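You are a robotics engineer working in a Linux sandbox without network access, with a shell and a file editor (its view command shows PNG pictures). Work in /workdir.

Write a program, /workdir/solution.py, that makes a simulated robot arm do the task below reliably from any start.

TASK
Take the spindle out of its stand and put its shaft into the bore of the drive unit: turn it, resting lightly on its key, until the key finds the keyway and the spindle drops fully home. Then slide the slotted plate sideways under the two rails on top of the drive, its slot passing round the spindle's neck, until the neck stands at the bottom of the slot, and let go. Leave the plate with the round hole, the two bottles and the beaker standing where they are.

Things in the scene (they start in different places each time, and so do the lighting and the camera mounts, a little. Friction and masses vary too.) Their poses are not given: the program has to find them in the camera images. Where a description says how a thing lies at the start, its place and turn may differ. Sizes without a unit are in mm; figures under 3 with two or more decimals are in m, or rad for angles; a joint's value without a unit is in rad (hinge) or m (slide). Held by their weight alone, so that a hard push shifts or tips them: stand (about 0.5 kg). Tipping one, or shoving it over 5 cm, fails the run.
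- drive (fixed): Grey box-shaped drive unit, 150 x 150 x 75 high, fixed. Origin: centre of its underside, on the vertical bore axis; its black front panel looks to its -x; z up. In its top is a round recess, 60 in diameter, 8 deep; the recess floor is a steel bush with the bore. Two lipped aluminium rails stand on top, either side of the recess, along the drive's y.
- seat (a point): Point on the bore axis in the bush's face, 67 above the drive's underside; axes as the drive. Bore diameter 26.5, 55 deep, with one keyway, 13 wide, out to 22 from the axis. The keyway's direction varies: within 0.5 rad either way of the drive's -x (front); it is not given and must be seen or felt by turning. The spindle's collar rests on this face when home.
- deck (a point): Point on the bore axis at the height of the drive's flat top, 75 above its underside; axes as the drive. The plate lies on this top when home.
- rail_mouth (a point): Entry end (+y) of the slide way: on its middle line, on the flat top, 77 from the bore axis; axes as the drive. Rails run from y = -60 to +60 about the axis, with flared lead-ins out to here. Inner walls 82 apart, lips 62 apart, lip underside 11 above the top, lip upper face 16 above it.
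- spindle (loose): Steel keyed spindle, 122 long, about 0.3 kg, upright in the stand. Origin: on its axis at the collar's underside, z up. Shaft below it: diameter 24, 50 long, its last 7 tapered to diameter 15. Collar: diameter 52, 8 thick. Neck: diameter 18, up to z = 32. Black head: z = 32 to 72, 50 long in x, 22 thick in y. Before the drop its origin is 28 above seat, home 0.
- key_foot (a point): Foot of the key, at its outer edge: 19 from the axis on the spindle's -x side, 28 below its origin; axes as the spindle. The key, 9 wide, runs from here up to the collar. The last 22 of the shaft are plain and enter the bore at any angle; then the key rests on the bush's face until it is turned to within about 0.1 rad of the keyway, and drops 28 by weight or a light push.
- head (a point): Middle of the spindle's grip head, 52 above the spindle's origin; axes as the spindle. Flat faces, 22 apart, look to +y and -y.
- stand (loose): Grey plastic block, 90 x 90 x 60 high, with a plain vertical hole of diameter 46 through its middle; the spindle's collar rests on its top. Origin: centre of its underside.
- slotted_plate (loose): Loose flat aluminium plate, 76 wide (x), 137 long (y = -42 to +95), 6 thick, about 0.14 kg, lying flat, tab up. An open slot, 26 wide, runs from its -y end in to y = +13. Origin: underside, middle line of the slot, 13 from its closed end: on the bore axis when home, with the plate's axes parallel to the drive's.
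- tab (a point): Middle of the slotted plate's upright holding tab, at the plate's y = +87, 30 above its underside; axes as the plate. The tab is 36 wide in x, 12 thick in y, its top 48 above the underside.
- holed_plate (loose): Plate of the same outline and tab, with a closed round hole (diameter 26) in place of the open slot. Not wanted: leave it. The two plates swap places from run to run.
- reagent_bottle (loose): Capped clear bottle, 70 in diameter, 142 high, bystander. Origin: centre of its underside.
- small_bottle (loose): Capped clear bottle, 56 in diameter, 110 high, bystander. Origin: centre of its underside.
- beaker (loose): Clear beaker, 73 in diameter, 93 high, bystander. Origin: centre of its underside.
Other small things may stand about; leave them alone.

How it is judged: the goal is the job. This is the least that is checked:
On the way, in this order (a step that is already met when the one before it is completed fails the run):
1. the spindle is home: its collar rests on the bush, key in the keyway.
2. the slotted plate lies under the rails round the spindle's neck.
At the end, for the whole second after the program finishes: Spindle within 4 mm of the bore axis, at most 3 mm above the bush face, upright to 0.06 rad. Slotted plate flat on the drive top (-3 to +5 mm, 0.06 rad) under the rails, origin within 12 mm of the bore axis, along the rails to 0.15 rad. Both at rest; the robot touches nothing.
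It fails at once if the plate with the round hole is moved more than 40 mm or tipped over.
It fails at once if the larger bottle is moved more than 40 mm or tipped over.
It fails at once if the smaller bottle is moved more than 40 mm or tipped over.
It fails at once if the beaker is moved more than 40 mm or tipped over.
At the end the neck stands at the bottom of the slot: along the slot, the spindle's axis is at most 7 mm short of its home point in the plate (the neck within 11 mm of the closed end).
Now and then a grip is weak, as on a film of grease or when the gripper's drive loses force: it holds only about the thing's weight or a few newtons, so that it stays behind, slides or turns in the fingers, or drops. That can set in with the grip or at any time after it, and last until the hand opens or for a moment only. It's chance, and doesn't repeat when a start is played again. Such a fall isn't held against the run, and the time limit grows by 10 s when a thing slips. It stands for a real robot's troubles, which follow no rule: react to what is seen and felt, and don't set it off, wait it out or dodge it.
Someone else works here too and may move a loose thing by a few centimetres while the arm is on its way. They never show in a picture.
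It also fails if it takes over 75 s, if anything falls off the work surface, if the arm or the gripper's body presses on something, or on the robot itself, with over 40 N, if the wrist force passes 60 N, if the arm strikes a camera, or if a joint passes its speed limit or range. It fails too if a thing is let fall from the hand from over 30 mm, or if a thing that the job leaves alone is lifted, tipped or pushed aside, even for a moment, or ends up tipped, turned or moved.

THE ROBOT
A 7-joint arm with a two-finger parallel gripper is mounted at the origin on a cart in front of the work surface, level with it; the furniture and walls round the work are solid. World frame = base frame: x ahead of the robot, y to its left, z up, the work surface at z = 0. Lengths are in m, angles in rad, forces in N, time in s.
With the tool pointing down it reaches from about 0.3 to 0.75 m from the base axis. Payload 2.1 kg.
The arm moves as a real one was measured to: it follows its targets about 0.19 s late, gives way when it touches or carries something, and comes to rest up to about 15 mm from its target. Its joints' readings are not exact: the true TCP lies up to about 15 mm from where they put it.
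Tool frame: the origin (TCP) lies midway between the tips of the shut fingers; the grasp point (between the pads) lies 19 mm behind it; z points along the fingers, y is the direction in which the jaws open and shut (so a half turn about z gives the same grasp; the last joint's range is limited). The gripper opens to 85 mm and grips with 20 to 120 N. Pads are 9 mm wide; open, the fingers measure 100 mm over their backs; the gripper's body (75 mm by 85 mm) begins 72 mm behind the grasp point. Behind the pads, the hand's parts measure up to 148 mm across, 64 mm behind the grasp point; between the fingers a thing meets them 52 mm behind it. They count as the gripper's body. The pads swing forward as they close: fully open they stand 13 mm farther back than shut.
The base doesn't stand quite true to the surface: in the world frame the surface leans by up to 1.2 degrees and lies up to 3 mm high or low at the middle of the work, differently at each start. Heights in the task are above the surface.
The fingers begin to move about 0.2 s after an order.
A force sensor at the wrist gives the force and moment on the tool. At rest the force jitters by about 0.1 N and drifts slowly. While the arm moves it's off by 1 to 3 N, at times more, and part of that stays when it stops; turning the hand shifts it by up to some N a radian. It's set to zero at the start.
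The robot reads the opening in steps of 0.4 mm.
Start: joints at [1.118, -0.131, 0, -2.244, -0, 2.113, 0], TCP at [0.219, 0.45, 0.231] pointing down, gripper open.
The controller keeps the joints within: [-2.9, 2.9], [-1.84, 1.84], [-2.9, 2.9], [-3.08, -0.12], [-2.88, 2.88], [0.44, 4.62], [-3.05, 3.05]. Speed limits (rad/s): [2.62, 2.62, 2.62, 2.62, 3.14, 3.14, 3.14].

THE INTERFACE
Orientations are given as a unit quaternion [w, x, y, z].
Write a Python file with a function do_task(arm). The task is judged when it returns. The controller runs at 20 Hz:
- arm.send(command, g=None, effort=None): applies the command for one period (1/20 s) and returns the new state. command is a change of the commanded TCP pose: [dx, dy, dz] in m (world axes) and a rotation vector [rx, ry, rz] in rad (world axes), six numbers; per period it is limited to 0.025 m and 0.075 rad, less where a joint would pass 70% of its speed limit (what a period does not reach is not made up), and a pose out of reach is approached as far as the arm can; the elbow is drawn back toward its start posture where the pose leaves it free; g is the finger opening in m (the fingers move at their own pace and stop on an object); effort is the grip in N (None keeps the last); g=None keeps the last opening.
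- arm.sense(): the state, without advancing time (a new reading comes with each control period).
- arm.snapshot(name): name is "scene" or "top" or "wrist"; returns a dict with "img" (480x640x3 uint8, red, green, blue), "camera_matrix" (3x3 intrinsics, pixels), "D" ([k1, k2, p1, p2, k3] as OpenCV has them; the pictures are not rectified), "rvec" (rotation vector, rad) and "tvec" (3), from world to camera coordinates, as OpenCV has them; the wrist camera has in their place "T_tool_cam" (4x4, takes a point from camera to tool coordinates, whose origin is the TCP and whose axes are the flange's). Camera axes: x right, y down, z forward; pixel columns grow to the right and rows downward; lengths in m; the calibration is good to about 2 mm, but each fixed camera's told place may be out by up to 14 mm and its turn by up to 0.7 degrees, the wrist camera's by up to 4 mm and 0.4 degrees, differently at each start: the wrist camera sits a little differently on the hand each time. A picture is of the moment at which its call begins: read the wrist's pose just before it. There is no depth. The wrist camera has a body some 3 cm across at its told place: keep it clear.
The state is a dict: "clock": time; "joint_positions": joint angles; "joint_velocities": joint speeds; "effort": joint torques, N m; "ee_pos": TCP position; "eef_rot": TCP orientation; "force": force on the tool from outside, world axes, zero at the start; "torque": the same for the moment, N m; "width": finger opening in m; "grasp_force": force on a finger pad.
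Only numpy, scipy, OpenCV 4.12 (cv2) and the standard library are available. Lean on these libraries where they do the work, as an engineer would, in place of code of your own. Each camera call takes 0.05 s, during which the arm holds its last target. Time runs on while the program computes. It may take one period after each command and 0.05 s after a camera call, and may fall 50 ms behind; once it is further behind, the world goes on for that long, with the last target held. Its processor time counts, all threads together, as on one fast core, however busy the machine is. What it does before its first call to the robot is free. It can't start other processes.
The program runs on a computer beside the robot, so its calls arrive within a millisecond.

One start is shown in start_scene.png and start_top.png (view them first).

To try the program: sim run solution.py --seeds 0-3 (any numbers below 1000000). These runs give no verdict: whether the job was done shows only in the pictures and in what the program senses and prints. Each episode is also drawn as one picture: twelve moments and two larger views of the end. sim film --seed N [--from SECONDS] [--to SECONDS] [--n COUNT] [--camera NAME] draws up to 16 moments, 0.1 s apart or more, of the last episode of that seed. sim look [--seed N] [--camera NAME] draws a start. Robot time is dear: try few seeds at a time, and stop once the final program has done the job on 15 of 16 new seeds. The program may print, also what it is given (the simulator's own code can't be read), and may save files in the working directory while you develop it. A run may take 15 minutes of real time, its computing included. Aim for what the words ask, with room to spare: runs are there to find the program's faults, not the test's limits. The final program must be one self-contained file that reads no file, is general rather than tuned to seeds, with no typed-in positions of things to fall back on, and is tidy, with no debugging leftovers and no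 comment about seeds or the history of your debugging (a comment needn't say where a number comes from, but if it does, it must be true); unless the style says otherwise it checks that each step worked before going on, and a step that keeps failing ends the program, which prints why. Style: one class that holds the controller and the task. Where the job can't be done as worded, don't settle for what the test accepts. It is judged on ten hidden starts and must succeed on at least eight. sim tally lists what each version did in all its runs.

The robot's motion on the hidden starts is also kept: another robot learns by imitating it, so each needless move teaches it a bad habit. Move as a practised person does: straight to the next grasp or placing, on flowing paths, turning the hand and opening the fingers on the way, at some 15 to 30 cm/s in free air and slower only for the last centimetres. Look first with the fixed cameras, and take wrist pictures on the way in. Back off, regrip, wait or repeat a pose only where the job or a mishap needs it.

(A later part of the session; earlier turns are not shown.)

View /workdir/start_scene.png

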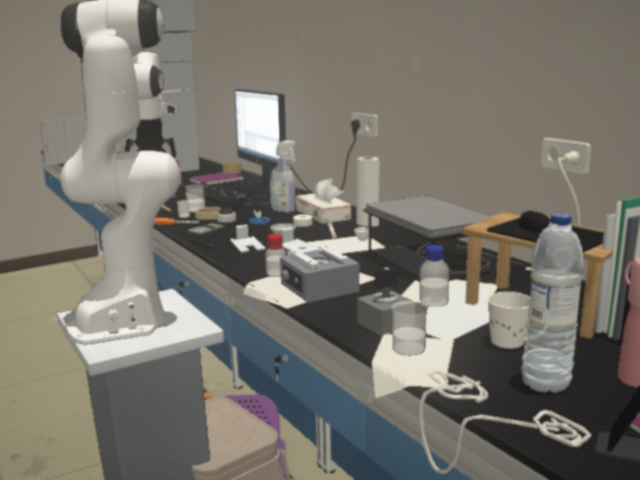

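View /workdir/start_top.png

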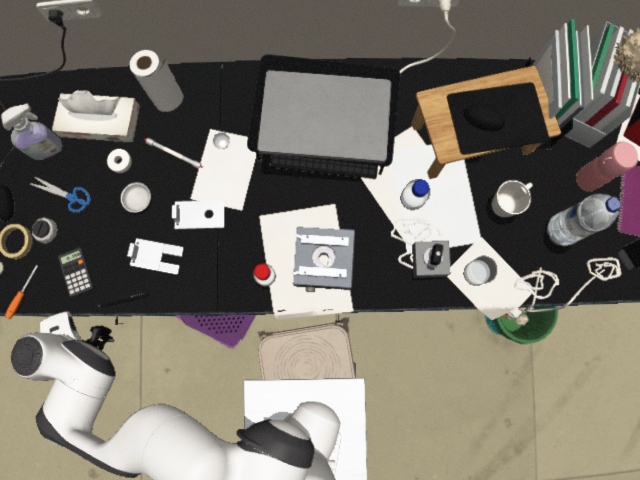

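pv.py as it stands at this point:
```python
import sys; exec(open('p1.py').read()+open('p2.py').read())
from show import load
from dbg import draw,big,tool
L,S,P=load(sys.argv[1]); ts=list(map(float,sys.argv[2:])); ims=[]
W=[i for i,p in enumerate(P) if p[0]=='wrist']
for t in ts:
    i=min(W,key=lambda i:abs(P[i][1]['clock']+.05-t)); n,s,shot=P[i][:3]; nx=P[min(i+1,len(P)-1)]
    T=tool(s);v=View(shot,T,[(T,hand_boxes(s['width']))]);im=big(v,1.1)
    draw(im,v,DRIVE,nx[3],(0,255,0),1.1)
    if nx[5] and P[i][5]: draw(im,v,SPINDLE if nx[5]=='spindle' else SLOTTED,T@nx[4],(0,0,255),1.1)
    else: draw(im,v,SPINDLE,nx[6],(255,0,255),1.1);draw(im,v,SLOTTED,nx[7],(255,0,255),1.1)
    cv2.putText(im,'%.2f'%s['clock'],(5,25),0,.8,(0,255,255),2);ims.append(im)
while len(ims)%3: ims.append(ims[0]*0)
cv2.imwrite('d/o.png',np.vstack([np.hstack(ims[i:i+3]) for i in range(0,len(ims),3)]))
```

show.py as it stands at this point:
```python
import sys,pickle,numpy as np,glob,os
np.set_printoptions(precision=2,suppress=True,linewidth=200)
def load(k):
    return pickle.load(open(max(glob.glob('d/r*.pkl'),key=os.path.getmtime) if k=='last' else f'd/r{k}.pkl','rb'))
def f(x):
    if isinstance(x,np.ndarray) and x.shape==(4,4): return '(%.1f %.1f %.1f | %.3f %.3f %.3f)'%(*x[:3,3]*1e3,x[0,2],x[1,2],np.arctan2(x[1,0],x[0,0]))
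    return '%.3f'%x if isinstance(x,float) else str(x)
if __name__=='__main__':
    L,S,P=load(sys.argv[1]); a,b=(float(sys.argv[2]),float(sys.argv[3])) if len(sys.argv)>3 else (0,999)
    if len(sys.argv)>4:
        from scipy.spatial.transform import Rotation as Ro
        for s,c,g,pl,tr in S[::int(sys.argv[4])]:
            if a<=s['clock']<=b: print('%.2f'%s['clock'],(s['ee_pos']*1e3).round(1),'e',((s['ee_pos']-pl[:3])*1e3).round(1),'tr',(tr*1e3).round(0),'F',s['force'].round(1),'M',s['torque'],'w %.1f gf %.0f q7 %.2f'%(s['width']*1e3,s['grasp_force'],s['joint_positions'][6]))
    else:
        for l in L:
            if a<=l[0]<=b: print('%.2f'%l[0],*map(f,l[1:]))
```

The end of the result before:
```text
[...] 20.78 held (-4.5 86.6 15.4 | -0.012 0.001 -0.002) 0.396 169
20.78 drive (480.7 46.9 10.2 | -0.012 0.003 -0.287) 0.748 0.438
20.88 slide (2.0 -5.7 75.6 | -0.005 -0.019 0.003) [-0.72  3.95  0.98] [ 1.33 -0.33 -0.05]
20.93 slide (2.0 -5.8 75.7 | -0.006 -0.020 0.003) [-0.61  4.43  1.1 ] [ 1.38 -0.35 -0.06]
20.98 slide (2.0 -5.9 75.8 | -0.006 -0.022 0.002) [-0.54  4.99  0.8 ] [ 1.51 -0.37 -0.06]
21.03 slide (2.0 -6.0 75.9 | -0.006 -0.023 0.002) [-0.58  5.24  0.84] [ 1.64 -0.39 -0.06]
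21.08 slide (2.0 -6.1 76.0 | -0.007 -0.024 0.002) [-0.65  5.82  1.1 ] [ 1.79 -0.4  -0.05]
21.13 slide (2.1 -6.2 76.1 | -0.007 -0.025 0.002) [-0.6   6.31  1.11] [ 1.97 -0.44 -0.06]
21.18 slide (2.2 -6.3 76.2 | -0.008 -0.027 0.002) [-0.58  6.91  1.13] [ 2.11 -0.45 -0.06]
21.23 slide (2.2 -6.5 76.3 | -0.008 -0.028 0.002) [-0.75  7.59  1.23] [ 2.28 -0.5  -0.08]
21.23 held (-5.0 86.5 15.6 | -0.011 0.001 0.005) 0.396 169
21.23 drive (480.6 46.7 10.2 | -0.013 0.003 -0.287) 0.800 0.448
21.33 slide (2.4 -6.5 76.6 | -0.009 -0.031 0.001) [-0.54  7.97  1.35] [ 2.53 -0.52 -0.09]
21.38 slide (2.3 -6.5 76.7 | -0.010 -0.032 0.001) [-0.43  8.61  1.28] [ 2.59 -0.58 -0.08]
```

View /workdir/pics/film_33_0.png

```bash
cd /workdir; python3 pv.py last 4.58 8.48 11.28 14.28 17.08 18.98 19.88 21.23 23; python3 show.py last 3.5 9.5 2; python3 show.py last 13.5 15.5 2
```

View /workdir/d/o.png

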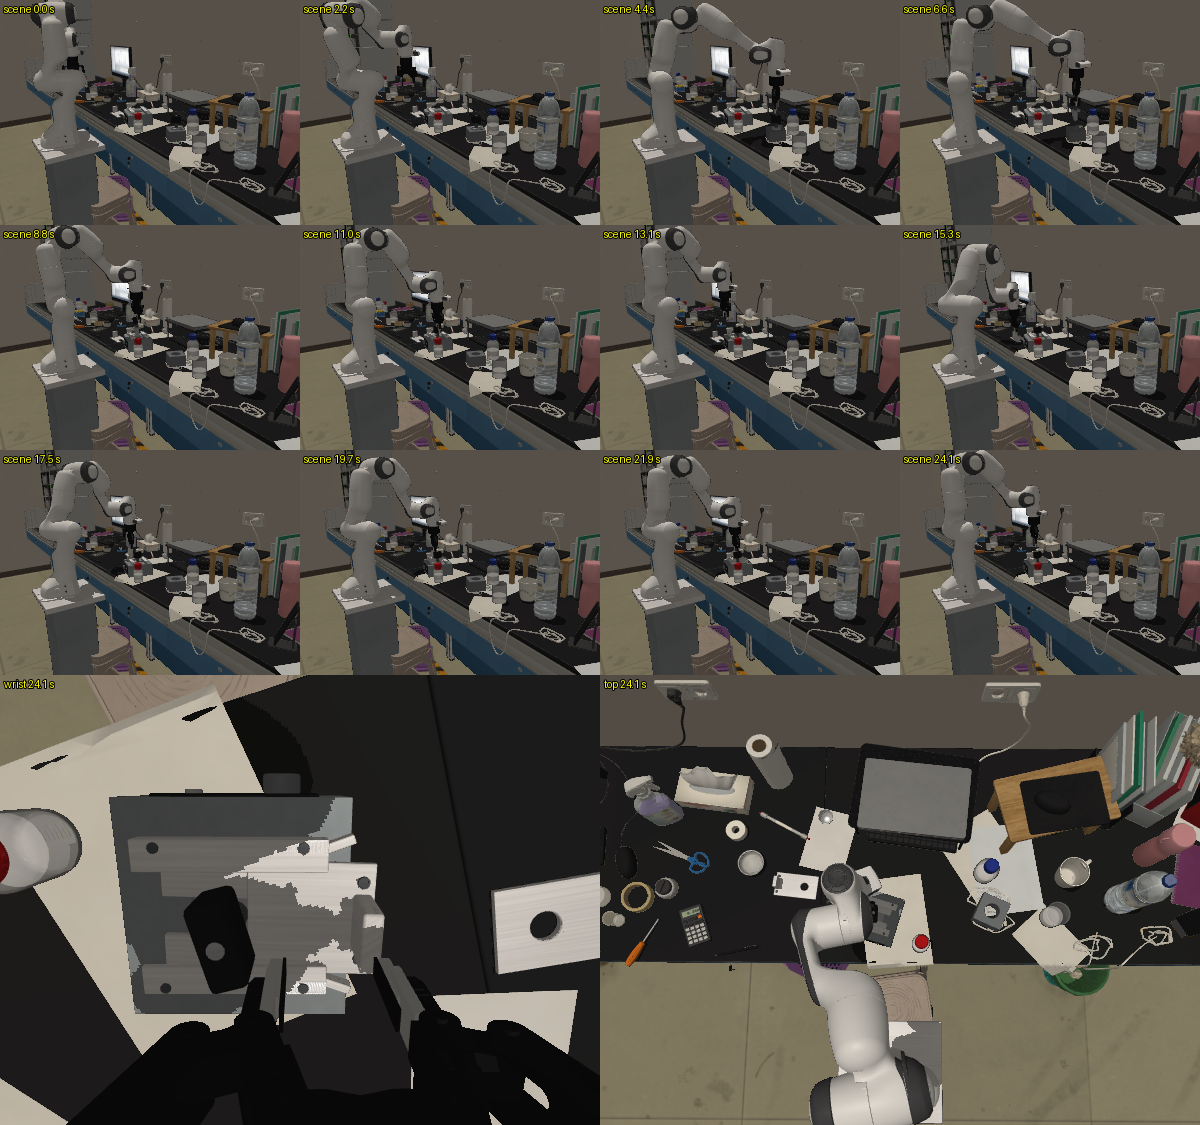

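```text
3.58 [ 443.3 -184.6  188.7] e [-6.5  7.3  4.2] tr [  0.  -0.  -0.  -5.   6. -13.] F [ 1.1 -1.2 -0.2] M [ 0.05 -0.09 -0.02] w 50.2 gf 0 q7 0.18
3.68 [ 453.1 -211.8  185.5] e [-6.3  6.9  5.5] tr [  0.  -0.  -0.  -4.   6. -10.] F [ 1.2 -2.   0.5] M [ 0.   -0.11 -0.02] w 50.2 gf 0 q7 0.17
3.83 [ 466.2 -255.1  179.4] e [-6.  -0.8  5.6] tr [ 0. -0. -0. -3.  7. -7.] F [ 2.3 -3.7  0.9] M [-0.17 -0.1  -0.03] w 50.2 gf 0 q7 0.16
3.93 [ 473.5 -276.3  173.8] e [-5.7 -2.3  3.9] tr [ 0. -0. -0. -2.  7. -4.] F [ 0.2 -1.8 -1.3] M [-0.07 -0.08 -0.02] w 50.2 gf 0 q7 0.16
4.03 [ 481.  -293.1  168.2] e [-4.2 -2.7  2.4] tr [ 0. -0. -0.  1.  7. -1.] F [ 0.2 -2.1  0.8] M [-0.07 -0.11 -0.01] w 50.2 gf 0 q7 0.16
4.18 [ 489.7 -311.4  160. ] e [ 0.2 -9.  -1.9] tr [ 0.  0. -0.  5.  6.  1.] F [ 1.7 -4.2 -0.2] M [-0.11 -0.13 -0.02] w 50.2 gf 0 q7 0.16
4.33 [ 493.  -319.1  153.7] e [ 0.  -6.4 -4. ] tr [ 0.  0. -0.  9.  5.  2.] F [ 0.8 -2.5 -0.4] M [-0.06 -0.12 -0.02] w 50.2 gf 0 q7 0.16
4.43 [ 493.6 -319.9  152.1] e [-0.5 -2.1 -3.3] tr [ 0.  1.  0. 12.  2.  1.] F [ 0.8 -1.9 -0.5] M [-0.03 -0.13 -0.04] w 50.2 gf 0 q7 0.16
4.53 [ 493.7 -320.7  152.1] e [-0.2 -0.2 -1.6] tr [ 0.  1.  1. 14. -1. -2.] F [ 1.4 -1.4 -0.3] M [-0.01 -0.13 -0.03] w 50.2 gf 0 q7 0.16
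4.68 [ 491.8 -324.2  151.2] e [-1.8 -1.4  1.7] tr [ 0.  1.  1. 15. -4. -6.] F [ 0.5 -3.2  0.5] M [-0.04 -0.09 -0.01] w 50.2 gf 0 q7 0.16
4.78 [ 491.3 -327.2  149. ] e [-1.9 -2.1  9.4] tr [ 1.  1. -0. 14. -7. -9.] F [ 0.4 -2.9  0.7] M [-0.06 -0.04 -0.04] w 50.2 gf 0 q7 0.16
4.88 [ 492.7 -328.8  140.6] e [-0.5 -2.8 11. ] tr [  1.   2.  -3.  12.  -9. -11.] F [ 1.3 -3.5  2. ] M [-0.09 -0.08 -0.01] w 50.2 gf 0 q7 0.16
4.98 [ 493.7 -327.5  124.4] e [ 0.3 -1.   5.2] tr [  1.   3.  -6.  11.  -8. -13.] F [ 2.2 -2.5  1.3] M [-0.07 -0.08 -0.04] w 50.2 gf 0 q7 0.16
5.08 [ 493.3 -325.   105.7] e [-0.3  1.9 -5. ] tr [  1.   3.  -7.  11.  -7. -14.] F [ 0.9 -2.2 -2.2] M [-0.01 -0.08 -0.02] w 50.2 gf 0 q7 0.16
5.18 [ 492.5 -323.8   92.5] e [ -1.1   3.3 -12.6] tr [  2.   2.  -5.  10.  -9. -16.] F [ 1.1 -3.4 -2.1] M [-0.01 -0.12 -0.01] w 50.2 gf 0 q7 0.16
5.28 [ 492.2 -324.1   88.7] e [ -1.5   3.  -13.3] tr [  2.   1.  -1.   9. -13. -18.] F [ 1.  -1.9 -1. ] M [ 0.03 -0.06 -0.02] w 50.2 gf 0 q7 0.16
5.38 [ 493.6 -326.8   91.9] e [-0.2  0.4 -8.3] tr [  2.   0.   3.   8. -17. -19.] F [ 0.8 -1.8 -0.6] M [-0.03 -0.07 -0.03] w 44.0 gf 0 q7 0.16
5.48 [ 495.8 -329.5   97.4] e [ 2.1 -2.3 -2. ] tr [  2.   0.   5.   7. -18. -18.] F [ 0.6 -3.1  0.2] M [-0.1  -0.08 -0.03] w 29.1 gf 0 q7 0.16
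5.58 [ 497.3 -329.9  100.8] e [ 3.5 -2.7  1.9] tr [  2.   1.   5.   7. -17. -17.] F [ 0.5 -2.3 -2.7] M [-0.06 -0.03 -0.01] w 19.9 gf 69 q7 0.16
5.68 [ 497.6 -328.3  100. ] e [ 3.8 -1.   1.3] tr [  2.   1.   5.   7. -17. -17.] F [ 0.5 -2.9  2.2] M [-0.52  0.33 -0.03] w 19.9 gf 70 q7 0.17
5.83 [ 497.8 -327.8  100.1] e [ 4.  -0.6  1.3] tr [  1.   1.   5.   4. -13. -16.] F [ 1.3 -2.7  0. ] M [-0.23 -0.13 -0.03] w 19.9 gf 70 q7 0.17
5.93 [ 497.7 -327.8  100. ] e [ 3.9 -0.5 -0. ] tr [ -1.   1.   5.   2.  -9. -15.] F [ 1.9 -2.4 -0.2] M [-0.2  -0.23 -0.03] w 19.9 gf 70 q7 0.17
6.03 [ 497.7 -327.8  100.2] e [ 3.9 -0.5 -4.3] tr [ -2.   1.   5.   1.  -6. -14.] F [ 1.1 -2.1 -3.6] M [-0.05 -0.07 -0.02] w 19.9 gf 69 q7 0.18
6.18 [ 497.1 -328.2  103.8] e [  3.4  -0.9 -13.5] tr [ -3.   2.   7.   1.  -4. -13.] F [ 0.9 -2.4 -4. ] M [-0.07 -0.13 -0.04] w 19.9 gf 69 q7 0.19
6.28 [ 495.5 -327.3  112.9] e [  1.7  -0.1 -17.4] tr [ -4.   2.  11.   2.  -2. -13.] F [-0.8 -2.3 -5.8] M [-0.05 -0.04 -0.03] w 19.9 gf 69 q7 0.20
6.38 [ 494.6 -326.2  133.1] e [  0.8  -0.1 -13.8] tr [ -4.   2.  15.   1.  -2. -12.] F [ 0.5 -2.8 -5.6] M [-0.07 -0.04 -0.04] w 19.9 gf 69 q7 0.21
6.53 [ 497.  -324.6  175.7] e [ 3.4 -3.4  5.5] tr [ -4.   2.  15.  -0.  -3. -11.] F [-0.6 -4.2 -1.8] M [-0.14 -0.14 -0.02] w 19.9 gf 69 q7 0.22
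6.63 [ 497.7 -320.3  196.7] e [ 4.4 -6.9 14.6] tr [-4.  2. 12. -2. -0. -9.] F [ 0.3 -3.4 -1.7] M [-0.23 -0.04 -0.04] w 19.9 gf 69 q7 0.22
6.73 [ 497.9 -309.4  205.6] e [ 5.1 -9.5 15. ] tr [-4.  2.  9. -1.  5. -6.] F [ 0.3 -4.5 -1. ] M [-0.3  -0.03 -0.04] w 19.9 gf 69 q7 0.22
6.88 [ 497.2 -277.8  200. ] e [ 5.3 -4.6  2.8] tr [-3.  2.  8. -2.  8. -2.] F [ 2.2 -2.3 -1.4] M [-0.08 -0.14 -0.02] w 19.9 gf 69 q7 0.22
6.98 [ 495.9 -254.1  194.1] e [ 4.8 -2.1 -5.1] tr [-3.  2.  6. -4.  5.  3.] F [ 1.6 -2.7 -3.8] M [-0.18 -0.14 -0.02] w 19.9 gf 69 q7 0.22
7.08 [ 495.4 -228.2  192.4] e [ 5.1 -0.9 -7.9] tr [-2.  1.  5. -8. -1.  8.] F [ 1.4 -2.4 -3.9] M [-0.15 -0.13 -0.02] w 19.9 gf 69 q7 0.21
7.23 [ 496.5 -186.7  196.6] e [ 7.6  3.5 -4.3] tr [ -2.   1.   4. -12.  -9.  12.] F [ 1.3  1.1 -4.2] M [ 0.08 -0.18 -0.03] w 19.9 gf 69 q7 0.20
7.33 [ 495.  -163.1  199.7] e [ 6.9  2.5 -1.4] tr [ -2.   1.   3. -14. -14.  14.] F [ 2.2 -2.5 -3.3] M [-0.08 -0.14 -0.03] w 19.9 gf 69 q7 0.19
7.43 [ 491.9 -138.8  200.2] e [ 4.8  0.3 -1. ] tr [ -1.   1.   3. -15. -17.  16.] F [ 0.3 -1.  -3.2] M [-0.14 -0.08 -0.02] w 19.9 gf 69 q7 0.17
7.58 [487.8 -98.  197.5] e [ 2.   3.  -3.7] tr [ -1.   1.   2. -16. -19.  17.] F [ 2.4 -0.6 -4.8] M [ 0.09 -0.08 -0.  ] w 19.9 gf 69 q7 0.16
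7.68 [486.2 -74.1 196.2] e [ 1.3  2.  -5. ] tr [ -1.   0.   2. -15. -21.  18.] F [-0.8 -1.8 -3.6] M [-0.03 -0.05 -0.02] w 19.9 gf 69 q7 0.16
7.78 [485.7 -49.7 195.8] e [ 1.9  0.3 -5.3] tr [ -1.   0.   2. -14. -24.  18.] F [ 1.9 -0.8 -4.1] M [-0.07 -0.08 -0.02] w 19.9 gf 69 q7 0.15
7.93 [484.8 -11.7 196.2] e [ 2.4  3.8 -4.7] tr [ -1.   0.   1. -11. -25.  17.] F [ 0.9  2.6 -2.3] M [ 0.2  -0.08 -0.  ] w 19.9 gf 69 q7 0.14
8.03 [483.3   7.3 196.4] e [ 1.6  4.2 -4.4] tr [ -1.   0.   1.  -7. -26.  14.] F [ 1.  -1.1 -4.3] M [ 0.15 -0.05 -0.02] w 19.9 gf 69 q7 0.14
8.13 [481.6  21.7 196.3] e [ 0.5  3.6 -4.7] tr [ -0.   0.   1.  -2. -27.  11.] F [ 0.4 -0.8 -3.9] M [ 0.14 -0.03 -0.03] w 19.9 gf 69 q7 0.14
8.28 [480.6  34.8 196.3] e [-0.2  2.4 -4.7] tr [ -0.  -0.   1.   3. -27.   8.] F [ 1.4 -0.1 -4.1] M [ 0.15 -0.05 -0.02] w 19.9 gf 69 q7 0.14
8.38 [480.7  37.3 196.4] e [-0.3 -0.  -2.8] tr [ -0.  -0.   1.   6. -27.   6.] F [ 0.8 -0.9 -3.3] M [ 0.07 -0.04 -0.  ] w 19.9 gf 69 q7 0.13
8.48 [481.3  37.8 195.4] e [ 0.  -2.4  1.2] tr [ -0.  -0.   1.   9. -27.   5.] F [ 1.2 -1.4 -2.5] M [ 0.02 -0.05 -0.02] w 19.9 gf 69 q7 0.13
8.63 [480.9  38.9 186.6] e [-0.7 -3.5  2.1] tr [ -0.   1.   1.  11. -24.   5.] F [ 1.3 -2.4 -4.2] M [ 0.01  0.   -0.02] w 19.9 gf 69 q7 0.13
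8.73 [479.5  40.2 178. ] e [-2.2 -2.9 -1.7] tr [  0.   2.   1.  13. -21.   6.] F [ 2.  -0.9 -3.1] M [-0.01 -0.02 -0.02] w 19.9 gf 69 q7 0.13
8.88 [478.4  42.4 168.5] e [-3.4 -1.2 -8.1] tr [  1.   2.   1.  15. -20.   6.] F [ 1.  -0.9 -4.7] M [ 0.05 -0.06 -0.02] w 19.9 gf 69 q7 0.13
8.98 [478.3  43.  166.8] e [-3.5 -1.  -7.7] tr [  2.   3.   4.  16. -21.   5.] F [ 0.9 -1.2 -4. ] M [ 0.01 -0.04 -0.03] w 19.9 gf 69 q7 0.13
9.08 [479.4  43.2 167.8] e [-2.3 -1.1 -6.1] tr [  3.   3.   6.  16. -22.   4.] F [ 0.3 -1.6 -3.6] M [ 0.   -0.02 -0.  ] w 19.9 gf 69 q7 0.13
9.23 [482.6  43.7 170.8] e [ 1.  -0.9 -2.6] tr [  3.   3.   7.  17. -22.   3.] F [ 1.  -1.  -3.8] M [-0.   -0.05 -0.01] w 19.9 gf 69 q7 0.13
9.33 [483.6  44.1 171.7] e [ 2.  -0.7 -0.2] tr [  3.   4.   8.  17. -21.   2.] F [ 1.5 -1.  -3.4] M [-0.   -0.11 -0.02] w 19.9 gf 69 q7 0.13
9.43 [483.5  44.6 171.6] e [ 1.9 -0.3  2.3] tr [  2.   4.   8.  17. -20.   1.] F [ 1.3 -1.  -3.4] M [-0.   -0.03 -0.02] w 19.9 gf 69 q7 0.13
13.53 [473.5 307.6 163.3] e [-3.1  3.   4.9] tr [ -1.   0.   0.  -8.  23. -16.] F [ 0.7  0.9 -0.7] M [ 0.01 -0.06 -0.03] w 39.8 gf 0 q7 0.65
13.63 [473.6 325.2 158. ] e [-1.8  2.5  7.9] tr [ -1.   0.   0. -13.  21. -15.] F [ 0.7 -0.4  0.2] M [ 0.03 -0.15 -0.01] w 39.8 gf 0 q7 0.69
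13.78 [468.4 343.1 137.8] e [-5.6  7.2  0.9] tr [ -0.   0.   0. -16.  17. -14.] F [ 0.9 -0.7  1.4] M [ 0.11 -0.1  -0.03] w 39.8 gf 0 q7 0.74
13.88 [466.  350.  120.2] e [-6.5  3.1  3.4] tr [  0.  -0.  -0. -13.  11. -13.] F [-0.8 -1.6 -0.7] M [ 0.08  0.01 -0.01] w 39.8 gf 0 q7 0.76
14.03 [470.6 353.9  95.8] e [-1.4  3.5 -7.9] tr [  1.  -1.  -1. -11.   4. -12.] F [ 0.3 -0.3 -0.1] M [ 0.06 -0.09 -0.03] w 39.8 gf 0 q7 0.77
14.13 [473.  352.3  84.2] e [ 1.2 -0.8 -5.8] tr [  1.  -1.   0. -10.  -0. -12.] F [ 1.2 -1.  -1. ] M [ 0.02 -0.09 -0.01] w 39.8 gf 0 q7 0.77
14.23 [473.9 351.2  78.8] e [ 2.2 -2.9 -4.5] tr [  0.  -1.   2.  -9.  -5. -10.] F [ 1.1 -1.4 -0.7] M [-0.02 -0.09  0.01] w 39.8 gf 0 q7 0.77
14.38 [473.6 354.6  77.4] e [ 1.8 -0.3  1.2] tr [ -0.   0.   3.  -8. -10.  -9.] F [ 1.5 -1.8  0.3] M [ 0.02 -0.08 -0.01] w 39.8 gf 0 q7 0.78
14.48 [471.8 357.1  74.7] e [0.1 1.5 9.8] tr [ -1.   0.   1.  -7. -12.  -8.] F [ 0.9 -0.6  1.3] M [ 0.04 -0.04 -0.02] w 39.8 gf 0 q7 0.79
14.58 [470.5 357.8  66.4] e [-1.2  1.9 10.8] tr [ -1.  -0.  -2.  -7. -12.  -8.] F [ 1.5 -0.6  0.3] M [ 0.04 -0.03 -0.02] w 39.8 gf 0 q7 0.79
14.68 [469.9 356.3  51.7] e [-1.8  0.   5.3] tr [ -0.  -1.  -5.  -7. -11.  -8.] F [ 0.7 -1.   0.7] M [ 0.03 -0.01 -0.02] w 39.8 gf 0 q7 0.79
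14.78 [469.6 354.   35.3] e [-2.  -2.4 -3.7] tr [  0.  -0.  -6.  -7. -11.  -8.] F [ 1.2 -1.1  0.6] M [ 0.01 -0.06 -0.01] w 39.8 gf 0 q7 0.79
14.88 [469.  352.2  23.3] e [ -2.6  -4.3 -10.8] tr [  1.   0.  -4.  -6. -12.  -7.] F [ 0.7 -2.3 -2.1] M [-0.01 -0.05 -0.01] w 39.8 gf 0 q7 0.79
14.98 [468.8 352.2  19.9] e [ -2.7  -4.4 -11.5] tr [  2.   2.  -1.  -5. -14.  -5.] F [ 0.6 -1.2 -1.6] M [-0.   -0.03 -0.02] w 39.8 gf 0 q7 0.79
15.08 [471.5 355.7  23.1] e [-0.1 -0.9 -6.8] tr [  3.   3.   2.  -3. -16.  -4.] F [ 0.5 -0.3 -0.2] M [ 0.03 -0.03 -0.03] w 34.1 gf 0 q7 0.79
15.18 [474.7 359.8  27.7] e [ 3.2  3.1 -1.5] tr [  2.   3.   4.  -3. -16.  -4.] F [ 1.3 -0.1  0.1] M [ 0.06 -0.05 -0.03] w 19.1 gf 0 q7 0.79
15.28 [475.9 360.9  29.9] e [4.3 4.2 1.1] tr [  2.   2.   4.  -4. -15.  -4.] F [ 0.8 -0.8 -1.4] M [ 0.2   0.05 -0.01] w 9.6 gf 71 q7 0.79
15.38 [476.2 360.   29.7] e [4.6 3.4 1. ] tr [  2.   2.   4.  -4. -15.  -4.] F [ 1.  -1.4 -2. ] M [ 0.08 -0.01 -0.01] w 9.6 gf 71 q7 0.79
```

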